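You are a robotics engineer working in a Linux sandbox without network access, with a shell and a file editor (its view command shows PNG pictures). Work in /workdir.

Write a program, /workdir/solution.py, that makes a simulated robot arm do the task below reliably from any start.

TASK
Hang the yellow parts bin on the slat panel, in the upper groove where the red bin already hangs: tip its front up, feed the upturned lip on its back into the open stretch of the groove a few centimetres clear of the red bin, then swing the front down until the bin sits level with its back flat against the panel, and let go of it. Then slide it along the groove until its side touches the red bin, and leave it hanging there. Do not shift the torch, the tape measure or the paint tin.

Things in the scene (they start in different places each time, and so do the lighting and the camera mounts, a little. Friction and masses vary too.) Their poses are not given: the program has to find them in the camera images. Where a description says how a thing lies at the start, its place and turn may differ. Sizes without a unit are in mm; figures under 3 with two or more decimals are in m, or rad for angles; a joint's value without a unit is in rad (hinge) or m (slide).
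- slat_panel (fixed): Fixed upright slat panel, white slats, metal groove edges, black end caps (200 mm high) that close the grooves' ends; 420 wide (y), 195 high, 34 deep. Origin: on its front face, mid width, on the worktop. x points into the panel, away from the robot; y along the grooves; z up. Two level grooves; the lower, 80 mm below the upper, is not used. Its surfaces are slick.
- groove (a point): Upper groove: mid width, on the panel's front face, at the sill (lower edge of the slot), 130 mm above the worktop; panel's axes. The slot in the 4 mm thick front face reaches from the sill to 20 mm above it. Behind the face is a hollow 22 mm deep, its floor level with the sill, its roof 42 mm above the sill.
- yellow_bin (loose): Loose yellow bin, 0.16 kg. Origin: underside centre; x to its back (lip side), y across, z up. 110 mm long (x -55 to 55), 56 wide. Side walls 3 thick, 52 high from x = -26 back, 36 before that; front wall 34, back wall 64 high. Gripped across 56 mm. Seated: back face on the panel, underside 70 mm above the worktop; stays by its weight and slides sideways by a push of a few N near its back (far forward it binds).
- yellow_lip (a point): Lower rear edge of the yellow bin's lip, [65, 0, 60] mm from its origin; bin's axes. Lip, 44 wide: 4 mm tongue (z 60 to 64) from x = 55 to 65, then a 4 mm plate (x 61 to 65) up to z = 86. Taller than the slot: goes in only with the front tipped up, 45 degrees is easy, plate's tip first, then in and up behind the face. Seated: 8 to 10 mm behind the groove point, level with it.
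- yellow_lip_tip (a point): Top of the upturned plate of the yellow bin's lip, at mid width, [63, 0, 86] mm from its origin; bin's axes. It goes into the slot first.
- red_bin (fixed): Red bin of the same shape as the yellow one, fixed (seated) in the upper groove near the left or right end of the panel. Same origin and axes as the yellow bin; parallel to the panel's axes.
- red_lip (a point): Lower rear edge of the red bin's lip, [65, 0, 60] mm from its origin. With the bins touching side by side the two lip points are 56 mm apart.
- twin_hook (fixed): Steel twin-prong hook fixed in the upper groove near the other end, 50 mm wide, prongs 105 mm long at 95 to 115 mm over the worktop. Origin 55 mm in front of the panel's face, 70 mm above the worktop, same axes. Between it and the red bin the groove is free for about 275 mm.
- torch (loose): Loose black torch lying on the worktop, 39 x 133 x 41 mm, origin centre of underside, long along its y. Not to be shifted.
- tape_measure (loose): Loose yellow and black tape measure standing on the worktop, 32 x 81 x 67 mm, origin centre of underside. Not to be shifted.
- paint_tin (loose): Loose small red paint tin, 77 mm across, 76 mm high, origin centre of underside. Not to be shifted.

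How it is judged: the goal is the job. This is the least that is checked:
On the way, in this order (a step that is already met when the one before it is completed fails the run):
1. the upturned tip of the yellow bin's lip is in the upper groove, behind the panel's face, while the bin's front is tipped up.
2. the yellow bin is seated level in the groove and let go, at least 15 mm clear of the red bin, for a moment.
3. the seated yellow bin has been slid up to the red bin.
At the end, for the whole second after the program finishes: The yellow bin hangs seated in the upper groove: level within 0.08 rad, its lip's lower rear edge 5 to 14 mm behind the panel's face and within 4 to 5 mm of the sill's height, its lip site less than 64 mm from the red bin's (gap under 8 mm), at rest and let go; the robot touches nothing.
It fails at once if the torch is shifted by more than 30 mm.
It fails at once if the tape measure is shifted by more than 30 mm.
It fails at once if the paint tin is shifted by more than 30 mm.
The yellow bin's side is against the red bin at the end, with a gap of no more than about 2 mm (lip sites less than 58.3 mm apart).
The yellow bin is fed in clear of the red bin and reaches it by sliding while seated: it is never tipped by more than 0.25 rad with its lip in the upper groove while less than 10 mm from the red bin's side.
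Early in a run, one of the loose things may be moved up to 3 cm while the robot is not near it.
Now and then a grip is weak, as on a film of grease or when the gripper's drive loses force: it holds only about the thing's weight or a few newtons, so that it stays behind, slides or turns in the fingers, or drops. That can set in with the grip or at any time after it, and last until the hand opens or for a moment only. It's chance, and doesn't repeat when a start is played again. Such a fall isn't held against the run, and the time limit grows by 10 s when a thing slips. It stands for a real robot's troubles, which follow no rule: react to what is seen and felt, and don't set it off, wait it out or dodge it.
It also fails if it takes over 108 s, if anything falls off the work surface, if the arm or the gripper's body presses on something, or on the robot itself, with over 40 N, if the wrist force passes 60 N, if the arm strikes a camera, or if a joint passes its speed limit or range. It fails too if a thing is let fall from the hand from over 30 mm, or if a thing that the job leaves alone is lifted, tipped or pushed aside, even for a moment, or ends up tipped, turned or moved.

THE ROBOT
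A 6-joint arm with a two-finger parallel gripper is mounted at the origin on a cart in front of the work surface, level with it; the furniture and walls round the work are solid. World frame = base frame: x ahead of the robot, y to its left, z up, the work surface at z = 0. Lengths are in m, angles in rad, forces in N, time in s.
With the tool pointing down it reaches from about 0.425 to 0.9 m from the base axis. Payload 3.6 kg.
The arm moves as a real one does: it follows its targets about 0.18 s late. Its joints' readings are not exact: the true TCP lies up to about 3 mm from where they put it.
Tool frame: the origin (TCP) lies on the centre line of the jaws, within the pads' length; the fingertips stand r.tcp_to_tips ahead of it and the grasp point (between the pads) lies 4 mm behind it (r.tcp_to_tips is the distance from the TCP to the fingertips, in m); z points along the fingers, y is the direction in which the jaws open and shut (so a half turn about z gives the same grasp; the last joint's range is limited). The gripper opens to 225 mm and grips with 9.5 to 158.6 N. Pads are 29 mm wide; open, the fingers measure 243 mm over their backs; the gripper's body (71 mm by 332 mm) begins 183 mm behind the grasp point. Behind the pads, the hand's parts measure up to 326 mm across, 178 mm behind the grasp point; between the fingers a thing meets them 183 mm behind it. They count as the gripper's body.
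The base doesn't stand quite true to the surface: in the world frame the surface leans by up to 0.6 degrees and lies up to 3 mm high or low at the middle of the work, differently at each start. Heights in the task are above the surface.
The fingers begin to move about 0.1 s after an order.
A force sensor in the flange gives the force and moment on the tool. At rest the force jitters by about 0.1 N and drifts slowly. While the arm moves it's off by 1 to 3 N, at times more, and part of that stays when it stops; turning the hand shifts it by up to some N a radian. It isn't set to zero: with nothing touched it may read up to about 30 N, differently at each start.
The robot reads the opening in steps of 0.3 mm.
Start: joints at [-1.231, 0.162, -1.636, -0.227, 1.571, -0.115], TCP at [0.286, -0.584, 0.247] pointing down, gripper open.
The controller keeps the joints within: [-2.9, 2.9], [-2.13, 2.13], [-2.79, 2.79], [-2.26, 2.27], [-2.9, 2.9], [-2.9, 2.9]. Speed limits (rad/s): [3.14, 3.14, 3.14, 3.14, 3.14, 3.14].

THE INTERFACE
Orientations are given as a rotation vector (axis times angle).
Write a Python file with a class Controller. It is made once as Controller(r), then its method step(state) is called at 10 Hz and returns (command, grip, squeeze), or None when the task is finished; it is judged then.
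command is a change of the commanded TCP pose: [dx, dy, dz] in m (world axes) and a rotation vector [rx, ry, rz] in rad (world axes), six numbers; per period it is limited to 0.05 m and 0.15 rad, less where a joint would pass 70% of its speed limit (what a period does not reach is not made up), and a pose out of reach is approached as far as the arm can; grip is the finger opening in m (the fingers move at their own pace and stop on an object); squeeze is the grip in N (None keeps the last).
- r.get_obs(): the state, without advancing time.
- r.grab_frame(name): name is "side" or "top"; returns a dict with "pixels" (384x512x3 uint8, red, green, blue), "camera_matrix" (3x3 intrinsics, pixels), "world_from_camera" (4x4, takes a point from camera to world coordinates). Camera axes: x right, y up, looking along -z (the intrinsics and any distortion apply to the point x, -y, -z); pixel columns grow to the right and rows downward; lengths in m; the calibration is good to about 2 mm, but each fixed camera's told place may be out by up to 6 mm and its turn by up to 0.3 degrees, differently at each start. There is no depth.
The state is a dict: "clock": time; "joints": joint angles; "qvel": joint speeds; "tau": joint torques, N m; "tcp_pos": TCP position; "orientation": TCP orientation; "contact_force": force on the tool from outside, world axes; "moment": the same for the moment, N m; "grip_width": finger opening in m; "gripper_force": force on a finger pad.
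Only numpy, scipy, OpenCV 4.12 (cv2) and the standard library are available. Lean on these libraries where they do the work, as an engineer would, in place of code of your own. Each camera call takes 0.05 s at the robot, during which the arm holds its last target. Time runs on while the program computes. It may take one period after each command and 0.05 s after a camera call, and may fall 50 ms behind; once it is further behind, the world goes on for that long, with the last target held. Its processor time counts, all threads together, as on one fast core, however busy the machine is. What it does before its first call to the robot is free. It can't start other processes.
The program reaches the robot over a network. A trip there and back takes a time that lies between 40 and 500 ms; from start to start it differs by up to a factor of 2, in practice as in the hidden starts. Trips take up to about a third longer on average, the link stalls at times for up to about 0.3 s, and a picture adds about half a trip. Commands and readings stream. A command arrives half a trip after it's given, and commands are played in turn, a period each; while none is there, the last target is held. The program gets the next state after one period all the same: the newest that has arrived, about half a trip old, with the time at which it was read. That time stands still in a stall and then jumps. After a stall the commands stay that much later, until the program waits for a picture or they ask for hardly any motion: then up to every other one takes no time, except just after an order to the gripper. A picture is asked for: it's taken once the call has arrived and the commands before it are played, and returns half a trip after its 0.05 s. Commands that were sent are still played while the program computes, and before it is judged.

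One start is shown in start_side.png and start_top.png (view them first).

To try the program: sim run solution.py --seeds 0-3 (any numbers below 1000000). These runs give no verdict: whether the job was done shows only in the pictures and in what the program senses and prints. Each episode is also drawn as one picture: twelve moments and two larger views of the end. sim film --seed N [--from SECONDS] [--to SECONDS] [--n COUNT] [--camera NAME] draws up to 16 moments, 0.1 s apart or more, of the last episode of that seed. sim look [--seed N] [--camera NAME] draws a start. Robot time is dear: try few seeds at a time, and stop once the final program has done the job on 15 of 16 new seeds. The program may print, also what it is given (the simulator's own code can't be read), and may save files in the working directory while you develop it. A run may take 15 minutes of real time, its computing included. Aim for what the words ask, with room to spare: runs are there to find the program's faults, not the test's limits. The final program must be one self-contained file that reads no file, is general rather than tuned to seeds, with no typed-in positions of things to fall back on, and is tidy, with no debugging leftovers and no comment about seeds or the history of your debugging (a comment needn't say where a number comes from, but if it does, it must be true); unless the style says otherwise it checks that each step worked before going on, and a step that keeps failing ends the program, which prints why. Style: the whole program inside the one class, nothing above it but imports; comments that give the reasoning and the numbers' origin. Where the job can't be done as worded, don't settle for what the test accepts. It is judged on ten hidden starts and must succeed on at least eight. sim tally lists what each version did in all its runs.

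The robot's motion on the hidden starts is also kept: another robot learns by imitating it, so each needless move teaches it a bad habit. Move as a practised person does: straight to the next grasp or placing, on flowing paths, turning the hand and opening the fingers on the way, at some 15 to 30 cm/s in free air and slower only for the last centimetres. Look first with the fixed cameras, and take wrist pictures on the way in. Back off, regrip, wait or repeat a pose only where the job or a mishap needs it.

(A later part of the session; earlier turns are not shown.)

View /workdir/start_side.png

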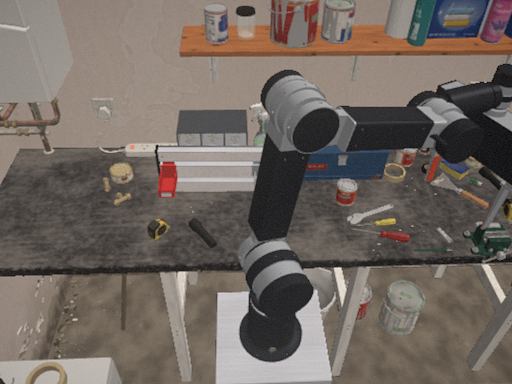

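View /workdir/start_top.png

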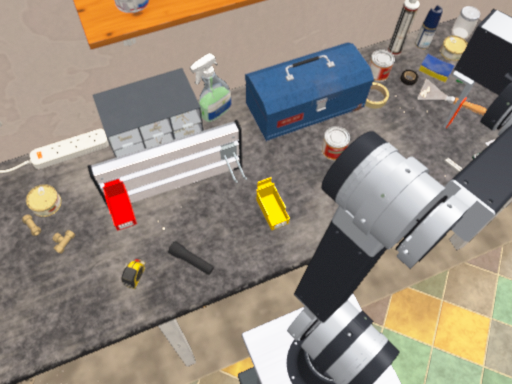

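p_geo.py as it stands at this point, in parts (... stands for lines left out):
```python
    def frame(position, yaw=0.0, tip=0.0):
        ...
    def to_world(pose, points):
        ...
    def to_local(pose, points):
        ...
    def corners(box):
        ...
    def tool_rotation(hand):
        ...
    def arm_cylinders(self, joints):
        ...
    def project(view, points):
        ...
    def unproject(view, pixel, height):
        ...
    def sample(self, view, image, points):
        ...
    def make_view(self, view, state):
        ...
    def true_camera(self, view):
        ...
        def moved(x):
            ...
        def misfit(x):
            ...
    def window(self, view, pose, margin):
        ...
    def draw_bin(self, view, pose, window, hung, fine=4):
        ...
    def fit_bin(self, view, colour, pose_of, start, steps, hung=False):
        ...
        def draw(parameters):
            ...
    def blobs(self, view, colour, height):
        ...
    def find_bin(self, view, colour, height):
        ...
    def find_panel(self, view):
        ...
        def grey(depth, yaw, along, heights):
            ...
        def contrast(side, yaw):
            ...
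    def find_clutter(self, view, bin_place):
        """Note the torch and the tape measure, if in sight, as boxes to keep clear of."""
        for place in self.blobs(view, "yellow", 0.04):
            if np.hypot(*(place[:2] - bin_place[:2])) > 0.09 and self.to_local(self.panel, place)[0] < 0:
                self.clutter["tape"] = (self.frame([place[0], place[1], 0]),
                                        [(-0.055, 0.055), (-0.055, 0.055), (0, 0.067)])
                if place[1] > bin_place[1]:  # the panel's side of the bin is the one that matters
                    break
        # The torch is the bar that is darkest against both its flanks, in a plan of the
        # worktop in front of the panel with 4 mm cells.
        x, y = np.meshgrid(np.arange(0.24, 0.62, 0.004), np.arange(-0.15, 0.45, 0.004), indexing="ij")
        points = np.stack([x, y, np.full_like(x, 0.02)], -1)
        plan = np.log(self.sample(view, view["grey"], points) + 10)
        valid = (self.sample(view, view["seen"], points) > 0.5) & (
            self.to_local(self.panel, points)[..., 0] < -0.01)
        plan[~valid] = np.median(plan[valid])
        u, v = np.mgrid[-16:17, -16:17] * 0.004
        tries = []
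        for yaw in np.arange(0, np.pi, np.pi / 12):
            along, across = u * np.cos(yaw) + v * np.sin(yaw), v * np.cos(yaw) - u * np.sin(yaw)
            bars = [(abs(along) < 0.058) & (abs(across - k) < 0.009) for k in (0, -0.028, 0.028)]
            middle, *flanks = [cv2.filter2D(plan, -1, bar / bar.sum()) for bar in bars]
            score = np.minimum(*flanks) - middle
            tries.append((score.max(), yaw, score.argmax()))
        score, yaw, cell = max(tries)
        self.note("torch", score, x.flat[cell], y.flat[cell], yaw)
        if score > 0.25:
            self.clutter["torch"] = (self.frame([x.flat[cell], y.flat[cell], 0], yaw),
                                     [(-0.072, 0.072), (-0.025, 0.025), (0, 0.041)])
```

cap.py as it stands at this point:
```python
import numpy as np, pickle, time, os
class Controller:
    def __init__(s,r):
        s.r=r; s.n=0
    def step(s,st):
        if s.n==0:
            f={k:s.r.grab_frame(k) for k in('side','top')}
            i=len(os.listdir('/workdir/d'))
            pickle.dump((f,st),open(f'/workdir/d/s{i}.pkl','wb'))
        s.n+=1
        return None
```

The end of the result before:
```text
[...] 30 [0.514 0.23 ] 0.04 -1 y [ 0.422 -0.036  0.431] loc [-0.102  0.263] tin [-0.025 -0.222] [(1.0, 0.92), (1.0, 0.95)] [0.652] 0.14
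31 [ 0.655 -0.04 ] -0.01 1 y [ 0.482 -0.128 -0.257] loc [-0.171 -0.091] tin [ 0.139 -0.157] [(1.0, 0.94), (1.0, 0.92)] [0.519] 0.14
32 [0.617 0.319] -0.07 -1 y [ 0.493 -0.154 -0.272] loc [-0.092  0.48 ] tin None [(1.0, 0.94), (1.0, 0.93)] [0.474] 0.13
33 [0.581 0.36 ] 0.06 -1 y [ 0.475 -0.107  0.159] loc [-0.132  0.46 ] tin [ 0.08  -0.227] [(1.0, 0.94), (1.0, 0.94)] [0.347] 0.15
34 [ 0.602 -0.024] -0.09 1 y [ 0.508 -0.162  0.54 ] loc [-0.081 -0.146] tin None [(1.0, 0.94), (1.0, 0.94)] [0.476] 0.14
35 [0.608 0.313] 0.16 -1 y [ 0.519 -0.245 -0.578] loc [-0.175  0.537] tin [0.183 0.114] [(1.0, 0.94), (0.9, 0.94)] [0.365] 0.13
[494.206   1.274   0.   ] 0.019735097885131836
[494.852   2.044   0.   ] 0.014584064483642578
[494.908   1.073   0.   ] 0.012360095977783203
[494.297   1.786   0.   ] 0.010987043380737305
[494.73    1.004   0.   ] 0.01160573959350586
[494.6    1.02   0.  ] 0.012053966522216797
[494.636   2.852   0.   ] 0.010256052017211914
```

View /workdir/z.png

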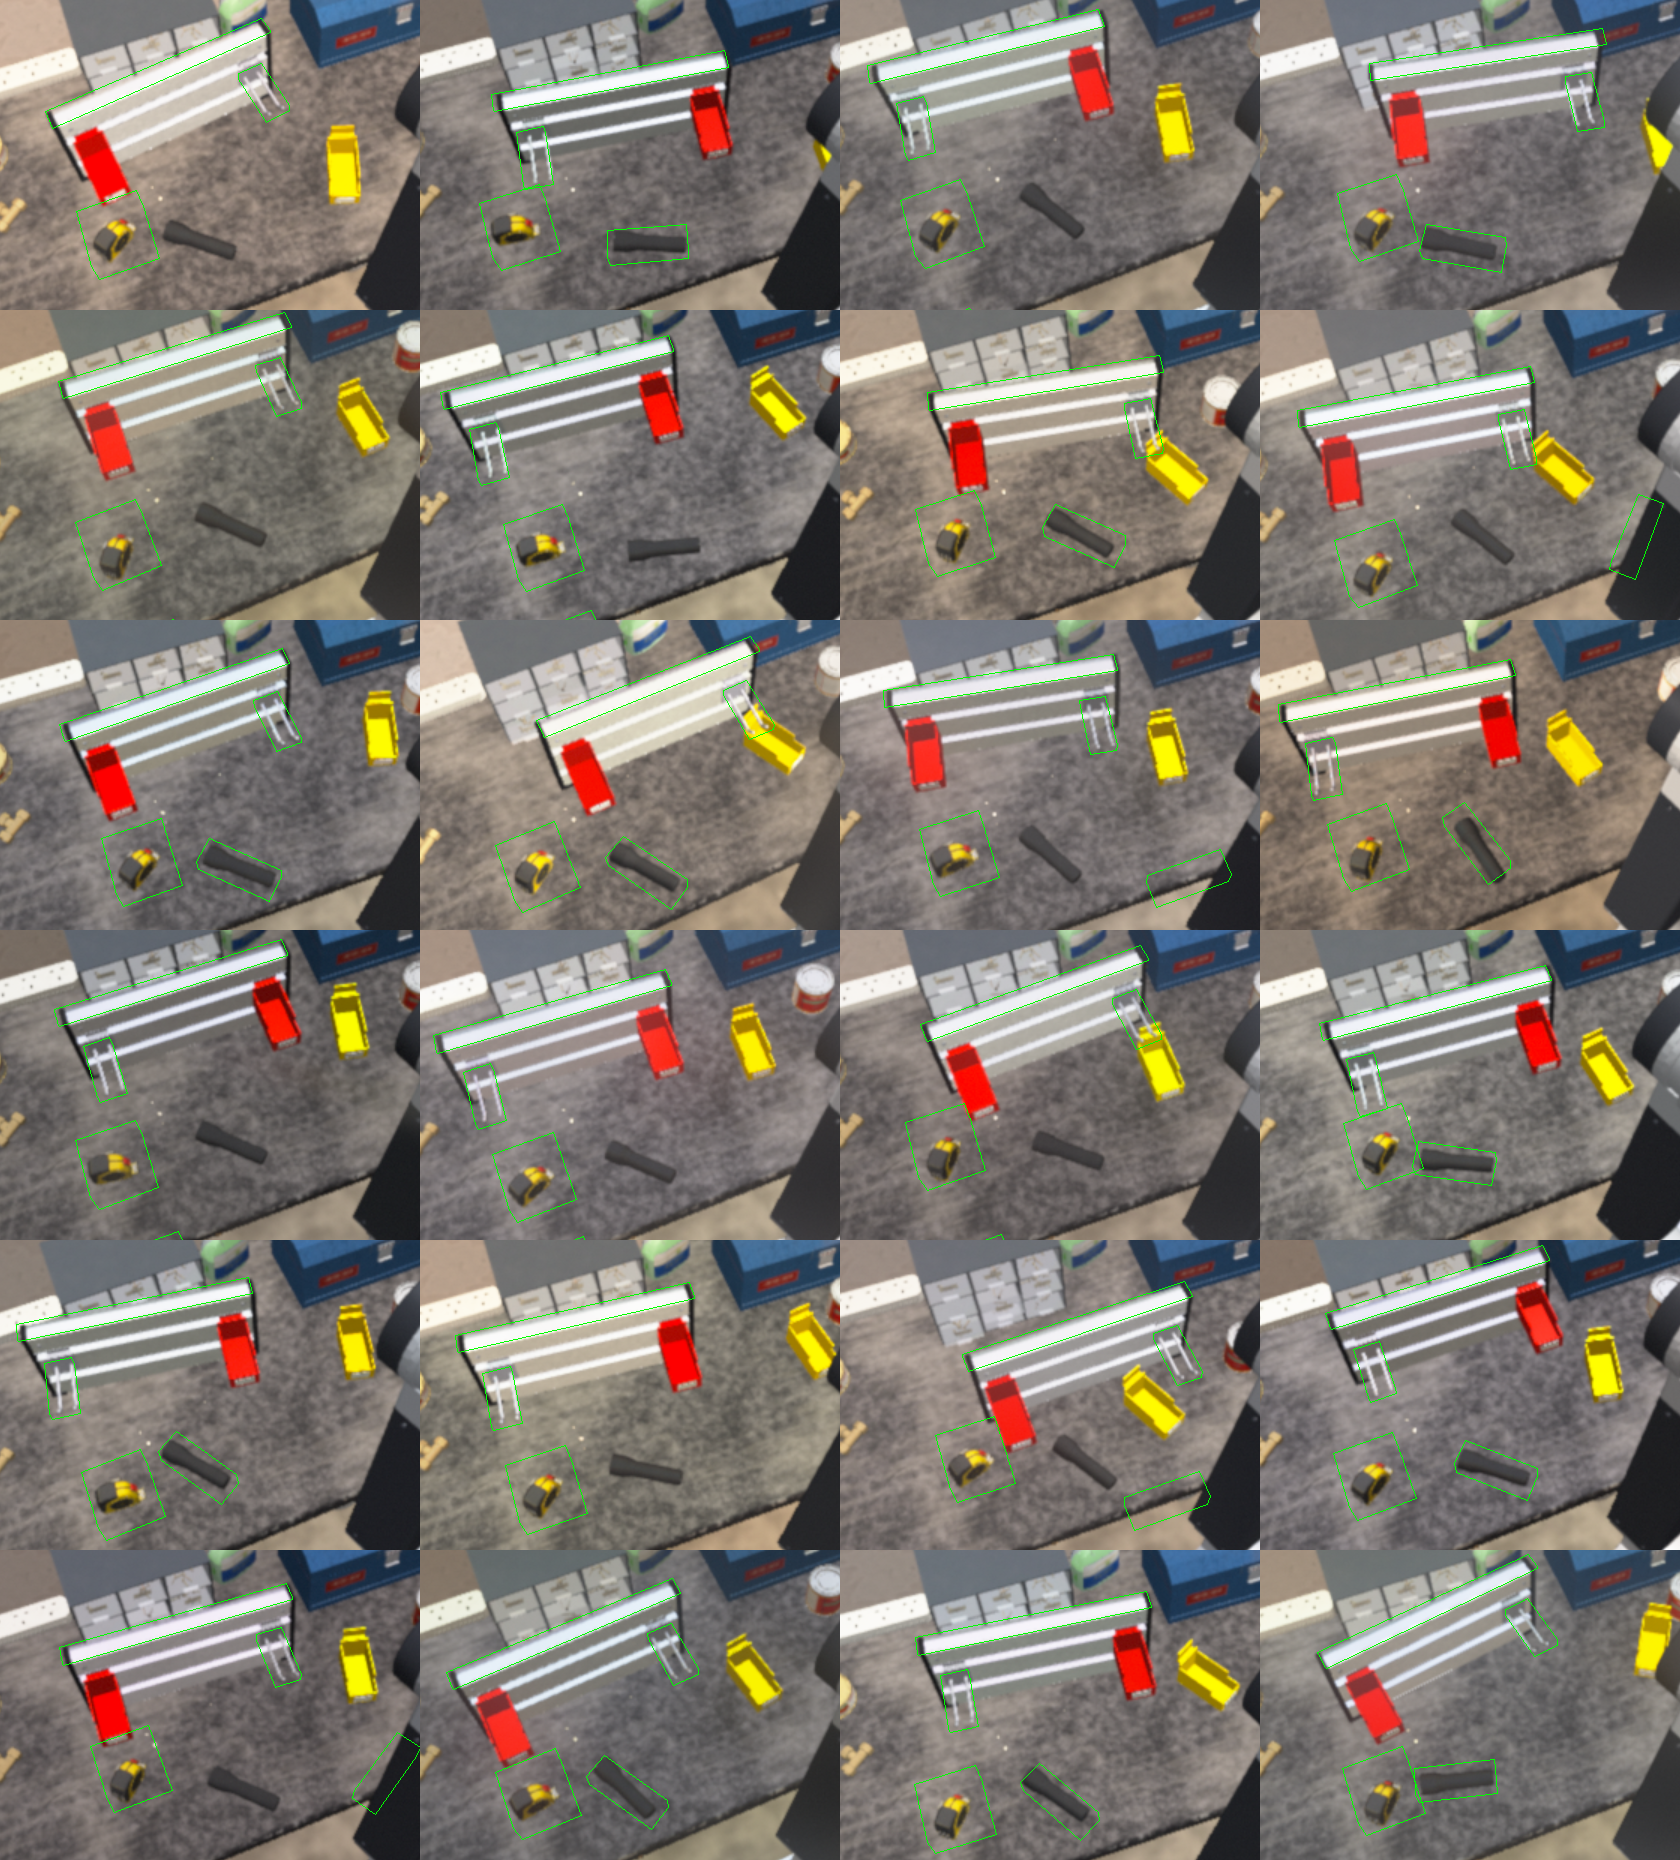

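```bash
cd /workdir; python3 - <<'E'
s=open('p_geo.py').read()
s=s.replace('''        valid = (self.sample(view, view["seen"], points) > 0.5) & (
            self.to_local(self.panel, points)[..., 0] < -0.01)
''','''        valid = ((self.sample(view, cv2.erode(view["seen"], np.ones((15, 15))), points) > 0.5)
                 & (self.to_local(self.panel, points)[..., 0] < -0.01)
                 & (x > 0.29))  # nearer than this lies the worktop's dark edge
''')
s=s.replace('''            if np.hypot(*(place[:2] - bin_place[:2])) > 0.09 and self.to_local(self.panel, place)[0] < 0:
''','''            if np.hypot(*(place[:2] - bin_place[:2])) > 0.09 and place[1] > bin_place[1]:
''').replace('''                if place[1] > bin_place[1]:  # the panel's side of the bin is the one that matters
                    break
''','''                break
''')
open('p_geo.py','w').write(s)
E
cat > p_const.py <<'E'
    LIP = np.array([0.065, 0, 0.06])
    BIN_WIDTH, LIP_HEIGHT, SILL = 0.056, 0.026, 0.13

    # TCP in the bin's frame for hanging it: at the centre of mass of the boxes above, so
    # that the bin's weight does not turn it in the fingers.
    HOLD = (0.010, 0.024)
    OPENING = 0.076     # 10 mm a side: more than the camera's error, little towards neighbours
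    FEED_GAP = 0.040    # to the red bin while hanging: room for an opened finger and to spare
    STAND_OFF = 0.018   # lip's tip to the panel for the last look before feeding it in
    # The lip's tip enters this high above the sill: about the middle of the 20 mm slot.
    ENTRY_HEIGHT = 0.0095

    # The wall shelf over the back of the bench (triangulated from both cameras) and the
    # space taken by the tins on it. It is part of the room, and limits where the wrist may go.
    SHELF = ([(0.708, 0.9), (-1, 0.28), (0.52, 0.548)], [(0.735, 0.9), (-1, 0.28), (0.52, 0.8)])

    def __init__(self, r):
        self.robot = r
        self.state = None
        self.hand = None        # commanded [x, y, z, yaw, lean]
        self.grip, self.squeeze = 0.225, 20.0
        self.camera = None      # corrected pose of the top camera
        self.first_view = self.panel = self.panel_yaw = self.side = None
        self.clutter = {}
        self.bin_corners = np.array([self.corners(box) for box in self.BIN])
        # Points on the bin's walls and lip for the clearance checks.
        self.bin_points = np.concatenate([
            self.corners([np.linspace(-0.055, 0.055, 6), (-0.028, 0, 0.028), (0, 0.036)]),
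            self.corners([np.linspace(-0.026, 0.055, 4), (-0.028, 0.028), (0.052,)]),
            self.corners([(0.055,), (-0.028, 0, 0.028), (0.064,)]),
            self.corners([(0.065,), (-0.022, 0, 0.022), (0.06, 0.086)])])
        self.job = self.run()

    def step(self, state):
        self.state = state
        try:
            return next(self.job), self.grip, self.squeeze
        except StopIteration:
            return None
        except self.Failure as reason:
            print("Stopped:", reason)
            return None
E
cat > p_plan.py <<'E'

    # ------------------------------------------------------------------ planning

    def hand_for(self, place, grasp, tip=0.0):
        """The hand that holds a bin at place = [x, y, z, yaw] with grasp = (x, z, lean)."""
        tcp = self.to_world(self.frame(place[:3], place[3], tip), [grasp[0], 0, grasp[1]])
        return np.r_[tcp, place[3], grasp[2] - tip]

    def bin_in(self, hand, grasp):
        """The pose of the bin in this hand."""
        pose = self.frame(hand[:3], hand[3], grasp[2] - hand[4])
        return pose @ self.frame([-grasp[0], 0, -grasp[1]])

    def hand_at_groove(self, lip, tip, grasp):
        """The hand that puts the lip point at (behind the face, above the sill)."""
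        along = self.side * (self.BIN_WIDTH + self.FEED_GAP)
        point = self.to_world(self.panel, [lip[0], along, self.SILL + lip[1]])
        origin = self.to_world(self.frame(point, self.panel_yaw, tip), -self.LIP)
        return self.hand_for([*origin, self.panel_yaw], grasp, tip)

    def lip_in_groove(self, hand, grasp):
        lip = self.to_local(self.panel, self.to_world(self.bin_in(hand, grasp), self.LIP))
        return np.array([lip[0], lip[2] - self.SILL])

    def entry(self, tip):
        """The lip point when the lip's tip stands before the slot."""
        return (np.array([-self.STAND_OFF, self.ENTRY_HEIGHT])
                - self.LIP_HEIGHT * np.array([np.sin(tip), np.cos(tip)]))

    @staticmethod
    def swing(tip, full_tip):
        """The lip point as the front comes down: mid-way between the plate catching the slot's
        upper edge and the bin's back touching the panel (8 and 10 mm when level), and 5 mm
        above the sill. It starts with the plate in the middle of the slanted gap."""
        spare = (0.02 * np.sin(full_tip) - 0.004 * np.cos(full_tip) - 0.004) / 2
        start = (0.005 * np.sin(full_tip) - spare) / np.cos(full_tip)
        return np.array([0.009 + (start - 0.009) * (tip / full_tip) ** 2.5, 0.005])

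    def arm_angles(self, hands):
        """Joints 1 to 5 for these hands, elbow up."""
        axis = self.tool_rotation(hands).apply([0, 0, 1])
        wrist = hands[:, :3] - self.TOOL_LENGTH * axis
        radius = np.hypot(wrist[:, 0], wrist[:, 1])
        base = np.arctan2(wrist[:, 1], wrist[:, 0]) - np.arcsin(self.SIDE_OFFSET / radius)
        out = np.c_[np.cos(base), np.sin(base), 0 * base]
        left = np.cross([0, 0, 1], out)
        link = np.cross(axis, left)
        link /= np.linalg.norm(link, axis=1)[:, None]
        knuckle = wrist - self.WRIST_LINK * link
        x, z = np.sum(knuckle * out, 1), knuckle[:, 2] - self.SHOULDER_Z
        a, b = self.UPPER_ARM, self.FOREARM
        bend = np.arccos(np.clip((x * x + z * z - a * a - b * b) / (2 * a * b), -1, 1))
        shoulder = np.arctan2(x, z) - np.arctan2(b * np.sin(bend), a + b * np.cos(bend))
        pitch = np.arctan2(np.sum(link * out, 1), link[:, 2]) - shoulder - bend
        return np.c_[base, shoulder, -bend, pitch, np.arccos(-np.sum(axis * left, 1))]

    def in_reach(self, hands):
        """Near the base it is joints 3 and 4 that run out (at -2.79 and -2.26); joint 6 follows
        the hand's yaw."""
        hands = np.atleast_2d(hands)
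        joints = self.arm_angles(hands)
        return bool(np.all((joints[:, 2] > -2.76) & (joints[:, 3] > -2.17)
                           & (abs(hands[:, 3] - joints[:, 0]) < 2.3)))

    def obstacles(self):
        """(pose, box) of the things to keep clear of. The panel's ends and the hook get 10 mm
        extra, as the red bin's place along the groove varies."""
        def along(a, b):
            return sorted([self.side * a, self.side * b])

        return [(self.panel, [(0, 0.034), along(-0.06, 0.39), (0, 0.2)]),
                (self.panel, [(-0.11, 0), along(-0.028, 0.028), (0.07, 0.134)]),
                (self.panel, [(-0.11, 0), along(0.293, 0.363), (0.095, 0.134)]),
                *self.clutter.values(), *[(np.eye(4), box) for box in self.SHELF]]

    def clearance(self, hands, opening, grasp=None):
        """For each hand, how far it, the wrist and (given its grasp) the bin are from things."""
        hands = np.atleast_2d(hands)
        back = opening / 2 + 0.012
        points = np.concatenate([
            self.corners([(-0.0145, 0.0145), (-back, back), np.linspace(-0.17, 0.008, 10)]),
            self.corners([(-0.036, 0.036), np.linspace(-0.166, 0.166, 9), (-0.182, -0.326)]),
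            self.corners([(0.035,), (0,), np.linspace(-0.45, -0.35, 6)])])
        rotations = self.tool_rotation(hands).as_matrix()
        if grasp is not None:
            held = self.to_world(self.bin_in(hands[0], grasp), self.bin_points)
            points = np.r_[points, (held - hands[0, :3]) @ rotations[0]]
        points = points @ rotations.transpose(0, 2, 1) + hands[:, None, :3]
        gaps = []
        for pose, box in self.obstacles():
            box = np.array(box)
            excess = abs(self.to_local(pose, points) - box.mean(1)) - np.ptp(box, axis=1) / 2
            gaps.append((np.linalg.norm(np.maximum(excess, 0), axis=2)
                         + np.minimum(excess.max(2), 0)).min(1))
        return np.min(gaps, 0)

    @staticmethod
    def curve(hands, count):
        """A smooth path from the first hand to the last that rounds the corners between."""
        degree = min(2, len(hands) - 1)
        knots = np.r_[[0] * degree, np.linspace(0, 1, len(hands) - degree + 1), [1] * degree]
        return BSpline(knots, np.array(hands), degree)(np.linspace(0, 1, count))

    def hanging_leans(self):
        """{tip: lean of the grasp} for the angles at which the bin can be fed in.

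        The less the hand leans back on the bin, the further it leans over the panel when the
        bin is tipped, and the wrist meets the shelf; the more it does, the sooner the elbow
        is folded to its limit when the bin is level. Below 36 degrees of tip the slot leaves
        the lip less than 5 mm of play.
        """
        leans = {}
        for tip in np.radians([45, 42, 39, 36]):
            for lean in np.radians(np.arange(0, 40)):
                grasp = (*self.HOLD, lean)
                tipped = self.hand_at_groove(self.swing(tip, tip), tip, grasp)
                if self.clearance(tipped, self.BIN_WIDTH)[0] > 0.012:
                    if self.in_reach(self.hand_at_groove([0.009, 0], 0, grasp)):
                        leans[tip] = lean
                    break
        if not leans:
            raise self.Failure("the groove cannot be reached with the bin tipped")
        return leans

    def way_in(self, goal):
        """Hands from here to a grasp: the fingers are lined up before they go down beside the
        bin, unless they are astride it already."""
        offset = self.to_local(self.frame(goal[:3], goal[3]), self.hand[:3])
        if abs(offset[1]) + 0.03 * abs(self.hand[3] - goal[3]) < 0.007 and offset[2] < 0.03:
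            return [self.hand, goal]
        over = np.r_[goal[:2], 0.11, goal[3:]]
        way = [over, (over + goal) / 2, goal]
        if self.hand[2] < over[2] or np.hypot(*offset[:2]) > 0.05:
            way = [np.r_[self.hand[:2], 0.18, self.hand[3:]], np.r_[goal[:2], 0.18, goal[3:]], *way]
        return [self.hand, *way]

    def plan_carry(self, start, goal, grasp):
        """The shortest roomy way for the held bin from the worktop to goal, or None."""
        def panel_place(hand):
            return self.to_local(self.panel, hand[:3])

        def via(point, share):
            """At a point of the panel's frame, with this share of the turning done."""
            return np.r_[self.to_world(self.panel, point), start[3:] + share * (goal - start)[3:]]

        a, b = panel_place(start), panel_place(goal)
        backwards = np.r_[-np.cos(start[3]), -np.sin(start[3]), 0, 0, 0]
        setting_down = b[2] < 0.06
        best = (np.inf, None)
        # pull: first draw the bin out from under the hook. depth: swing out in front of the
        # hook or the red bin, or else (height) pass over them.
        for pull, (depth, height) in itertools.product((0, 0.04, 0.07, 0.1), (
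                (0, 0.02), (0, 0.07), (-0.16, 0.07), (-0.2, 0.04), (-0.2, 0.07), (-0.24, 0.04),
                (-0.24, 0.08), (0, 0.13), (0, 0.17), (-0.13, 0.17), (-0.13, 0.21))):
            free = start + pull * backwards + [0, 0, 0.004 * (pull > 0), 0, 0]
            c, z = panel_place(free), start[2] + height
            way = [start, start + [0, 0, 0.004, 0, 0], free] if pull else [start]
            if depth < -0.15:
                way.append(via([c[0], c[1], start[2] + 0.025], 0))
            way.append(via([min(c[0], depth), c[1], z], 0.25))
            way.append(via([min(b[0], depth), b[1], z if setting_down else max(z, b[2])], 1))
            if setting_down:
                way.append(via([b[0], b[1], min(z, b[2] + 0.04)], 1))
            way.append(goal)
            length = np.linalg.norm(np.diff(np.array(way)[:, :3], axis=0), axis=1).sum()
            if length + 0.5 * height > best[0]:
                continue
            path = self.curve(way, 50)
            if not self.in_reach(path):
                continue
            gap = self.clearance(path, self.BIN_WIDTH, grasp)
            # The arm cuts corners when it is fast, so more room is wanted away from the ends.
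            ends = np.minimum(*[np.linalg.norm(path[:, :3] - p[:3], axis=1) for p in (start, goal)])
            shortfall = np.max(np.minimum(0.012 + 0.15 * ends, 0.022) - gap, initial=0)
            cost = length + 0.5 * height + 25 * shortfall
            if gap.min() > 0.003 and cost < best[0]:
                best = (cost, way)
        return best[1]

    def plan_hanging(self, place, least_tip):
        """(grasp, tip, way to the slot) if the bin can be hung from where it lies, or None."""
        for tip, lean in self.leans.items():
            grasp = (*self.HOLD, lean)
            hand = self.hand_for([place[0], place[1], 0, place[2]], grasp)
            if tip < least_tip or not self.in_reach(hand):
                continue
            if self.clearance(self.curve(self.way_in(hand), 12)[3:], self.OPENING).min() > 0.006:
                way = self.plan_carry(hand, self.hand_at_groove(self.entry(tip), tip, grasp), grasp)
                if way:
                    return grasp, tip, way
        return None

    def resting_places(self, yaw_now):
        """Clear places under the free groove where the bin can be gripped for hanging, best
        first. Turning the bin brings the leaning wrist away from the base."""
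        places = []
        for along, turn in itertools.product((0.11, 0.14, 0.17, 0.2, 0.23), np.arange(-1.05, 0.5, 0.15)):
            rear = self.to_world(self.frame([0, 0, 0], turn), self.bin_points)[:, 0].max()
            place = np.r_[self.to_world(self.panel, [-rear - 0.016, self.side * along, 0]),
                          self.panel_yaw + turn]
            for tip, lean in self.leans.items():
                # Two degrees are kept in hand for a bin that settles a little off its place.
                if self.in_reach(self.hand_for(place, (*self.HOLD, lean + 0.035))):
                    cost = 0.3 * along + 0.08 * abs(turn) + 0.04 * abs(place[3] - yaw_now) - 0.7 * tip
                    places.append((cost, place, lean))
                    break
        for _, place, lean in sorted(places, key=lambda p: p[0]):
            grasp = (*self.HOLD, lean)
            hands = [self.hand_for(place, g) for g in (grasp, (self.HOLD[0], 0.034, 0))]
            if min(self.clearance(hands[0], self.OPENING, grasp)[0],
                   self.clearance(hands[1], self.OPENING)[0]) > 0.012:
                yield place

    def plan_fetching(self, place):
        """(grasp, way) to bring the bin to a resting place under the groove."""
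        grasps = []
        # Upright and near the centre of mass if there is room; further forward when the bin
        # lies under the hook. The higher grip keeps the hand's body above the panel.
        for x, lean in itertools.product(np.arange(0.01, -0.041, -0.01), (0, 0.12, 0.24)):
            grasp = (x, 0.034 if x > -0.015 else 0.022, lean)
            hand = self.hand_for([place[0], place[1], 0, place[2]], grasp)
            gap = self.clearance(np.linspace(hand, hand + [0, 0, 0.08, 0, 0], 5), self.OPENING).min()
            if self.in_reach(hand) and gap > 0.002:
                grasps.append((0.1 * (0.01 - x) + 0.02 * lean - min(gap, 0.014), grasp, hand))
        for _, grasp, hand in sorted(grasps, key=lambda g: g[0])[:3]:
            for rest in itertools.islice(self.resting_places(place[2]), 3):
                way = self.plan_carry(hand, self.hand_for(rest, grasp), grasp)
                if way:
                    return grasp, way
        raise self.Failure("there is no clear way to grip the yellow bin and bring it to the panel")
E
cat > t2.py <<'E'
exec(open('p_head.py').read()+open('p_const.py').read()+open('p_geo.py').read()+open('p_plan.py').read()+"\n    def run(self): pass\n")
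import pickle,time
np.set_printoptions(precision=3,suppress=True,linewidth=200)
out=[]
for i in range(36):
    c=Controller(None);c.note=lambda *a:None
    F,st=pickle.load(open(f'd/s{i}.pkl','rb'))
    v=c.make_view(F['top'],st);c.find_panel(v);y=c.find_bin(v,'yellow',0)
    if y is None:y=c.find_bin(c.make_view(F['side'],st),'yellow',0)
    c.find_clutter(v,y);t=time.time();c.leans=c.hanging_leans();c.hand=np.r_[y[:2],.14,y[2],0];t0=time.time()-t
    im=cv2.resize(F['top']['pixels'][:,:,::-1],None,fx=1.5,fy=1.5)
    def show(way,g,col):
        p=c.curve(way,50);cv2.polylines(im,[(c.project(v,p[:,:3])*1.5).astype(np.int32)],False,col)
        cv2.polylines(im,[cv2.convexHull((c.project(v,c.to_world(c.bin_in(p[-1],g),c.bin_points))*1.5).astype(np.int32))],True,col)
        return 'len %.2f zmax %.2f gap %.3f'%(np.linalg.norm(np.diff(p[:,:3],axis=0),axis=1).sum(),p[:,2].max(),c.clearance(p,.056,g).min())
    s=str({round(np.degrees(k)):round(np.degrees(a)) for k,a in c.leans.items()})
    try:
        P=c.plan_hanging(y,.67)
        if P is None:
            g,way=c.plan_fetching(y);s+=' fetch '+str(np.array(g))+show(way,g,(0,255,0));c.hand=way[-1];T=c.bin_in(c.hand,g);s+=' turn %.2f'%(c.hand[3]-c.panel_yaw)
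            P=c.plan_hanging(np.r_[T[:2,3],c.hand[3]],0)
        s+=' tip %d '%round(np.degrees(P[1]))+show(P[2],P[0],(255,0,255))
    except Exception as e: s+=repr(e)
    print(i,s,round(t0,2),round(time.time()-t,2))
    for T,b in c.clutter.values(): cv2.polylines(im,[cv2.convexHull((c.project(v,c.to_world(T,c.corners(b)))*1.5).astype(np.int32))],True,(255,255,0))
    out.append(im[180:440,130:520])
cv2.imwrite('z.png',np.vstack([np.hstack(out[i*4:4+i*4]) for i in range(9)]))
E
python3 t2.py
```

View /workdir/z.png

```text
0 {45: 11, 42: 8, 39: 27, 36: 24} tip 45 len 0.44 zmax 0.13 gap 0.018 0.02 0.12
1 {45: 11, 42: 8, 39: 27, 36: 24} tip 45 len 0.40 zmax 0.13 gap 0.018 0.02 0.08
2 {45: 11, 42: 8, 39: 27, 36: 24} tip 45 len 0.46 zmax 0.13 gap 0.018 0.02 0.11
3 {45: 11, 42: 8, 39: 21, 36: 18} tip 45 len 0.62 zmax 0.13 gap 0.018 0.02 0.1
4 {45: 11, 42: 8, 39: 25, 36: 23} tip 45 len 0.44 zmax 0.13 gap 0.018 0.02 0.13
5 {45: 11, 42: 8, 39: 25, 36: 22} tip 45 len 0.49 zmax 0.13 gap 0.018 0.02 0.13
6 {45: 11, 42: 8, 39: 20, 36: 17} fetch [-0.04   0.022  0.   ]len 0.45 zmax 0.10 gap 0.005 turn 0.00TypeError("'NoneType' object is not subscriptable") 0.02 0.17
7 {45: 11, 42: 8, 39: 27, 36: 24} tip 45 len 0.62 zmax 0.13 gap 0.016 0.02 0.21
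8 {45: 11, 42: 8, 39: 21, 36: 19} tip 42 len 0.49 zmax 0.13 gap 0.018 0.02 0.06
9 {45: 11, 42: 8, 39: 29, 36: 26} tip 45 len 0.53 zmax 0.13 gap 0.018 0.02 0.14
10 {45: 11, 42: 8, 39: 28, 36: 25} fetch [0.01  0.034 0.   ]len 0.46 zmax 0.07 gap 0.016 turn 0.00 tip 45 len 0.18 zmax 0.13 gap 0.012 0.02 0.17
11 {45: 11, 42: 8, 39: 25, 36: 22} tip 45 len 0.61 zmax 0.13 gap 0.018 0.02 0.14
12 {45: 11, 42: 8, 39: 25, 36: 22} fetch [0.01  0.034 0.   ]len 0.43 zmax 0.05 gap 0.016 turn 0.00 tip 45 len 0.12 zmax 0.13 gap 0.006 0.02 0.26
13 {45: 11, 42: 8, 39: 18, 36: 15} tip 45 len 0.52 zmax 0.13 gap 0.016 0.02 0.07
14 {45: 11, 42: 8, 39: 30, 36: 27} tip 45 len 0.42 zmax 0.13 gap 0.018 0.02 0.09
15 {45: 11, 42: 8, 39: 25, 36: 22} tip 45 len 0.56 zmax 0.13 gap 0.018 0.02 0.06
16 {45: 11, 42: 8, 39: 28, 36: 26} tip 45 len 0.54 zmax 0.13 gap 0.018 0.02 0.1
17 {45: 11, 42: 8, 39: 27, 36: 24} tip 45 len 0.56 zmax 0.13 gap 0.016 0.02 0.2
18 {45: 11, 42: 8, 39: 20, 36: 17} fetch [0.01  0.034 0.   ]len 0.63 zmax 0.20 gap 0.004 turn 0.00 tip 45 len 0.12 zmax 0.13 gap 0.006 0.02 0.45
19 {45: 11, 42: 8, 39: 24, 36: 21} fetch [-0.01   0.034  0.   ]len 0.66 zmax 0.20 gap 0.005 turn 0.00 tip 39 len 0.11 zmax 0.13 gap 0.006 0.02 0.73
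20 {45: 11, 42: 8, 39: 23, 36: 20} tip 45 len 0.61 zmax 0.13 gap 0.018 0.02 0.12
21 {45: 11, 42: 8, 39: 20, 36: 18} fetch [-0.02   0.022  0.   ]len 0.52 zmax 0.06 gap 0.005 turn 0.00 tip 45 len 0.14 zmax 0.13 gap 0.016 0.02 0.24
22 {45: 11, 42: 8, 39: 31, 36: 28} tip 45 len 0.58 zmax 0.13 gap 0.018 0.02 0.16
23 {45: 11, 42: 8, 39: 25, 36: 22} tip 45 len 0.47 zmax 0.13 gap 0.018 0.02 0.1
24 {45: 11, 42: 8, 39: 26, 36: 23} tip 45 len 0.47 zmax 0.13 gap 0.018 0.02 0.16
25 {45: 11, 42: 8, 39: 22, 36: 19} tip 45 len 0.53 zmax 0.13 gap 0.018 0.02 0.15
26 {45: 11, 42: 8, 39: 21, 36: 19} fetch [-0.02   0.022  0.   ]len 0.39 zmax 0.04 gap 0.005 turn 0.00 tip 45 len 0.12 zmax 0.13 gap 0.006 0.02 0.34
27 {45: 11, 42: 8, 39: 22, 36: 19} tip 45 len 0.42 zmax 0.13 gap 0.018 0.02 0.07
28 {45: 11, 42: 8, 39: 28, 36: 25} tip 45 len 0.59 zmax 0.13 gap 0.017 0.02 0.2
29 {45: 11, 42: 8, 39: 24, 36: 21} tip 45 len 0.62 zmax 0.13 gap 0.016 0.02 0.19
30 {45: 11, 42: 8, 39: 11, 36: 8}Failure('there is no clear way to grip the yellow bin and bring it to the panel') 0.01 0.03
31 {45: 11, 42: 8, 39: 30, 36: 27} tip 45 len 0.37 zmax 0.13 gap 0.018 0.02 0.09
32 {45: 11, 42: 8, 39: 24, 36: 21} tip 45 len 0.60 zmax 0.13 gap 0.018 0.02 0.1
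33 {45: 11, 42: 8, 39: 21, 36: 18} tip 45 len 0.55 zmax 0.13 gap 0.018 0.02 0.08
34 {45: 11, 42: 8, 39: 24, 36: 21} tip 45 len 0.48 zmax 0.13 gap 0.018 0.02 0.12
35 {45: 11, 42: 8, 39: 25, 36: 22} tip 45 len 0.57 zmax 0.13 gap 0.018 0.02 0.12
```

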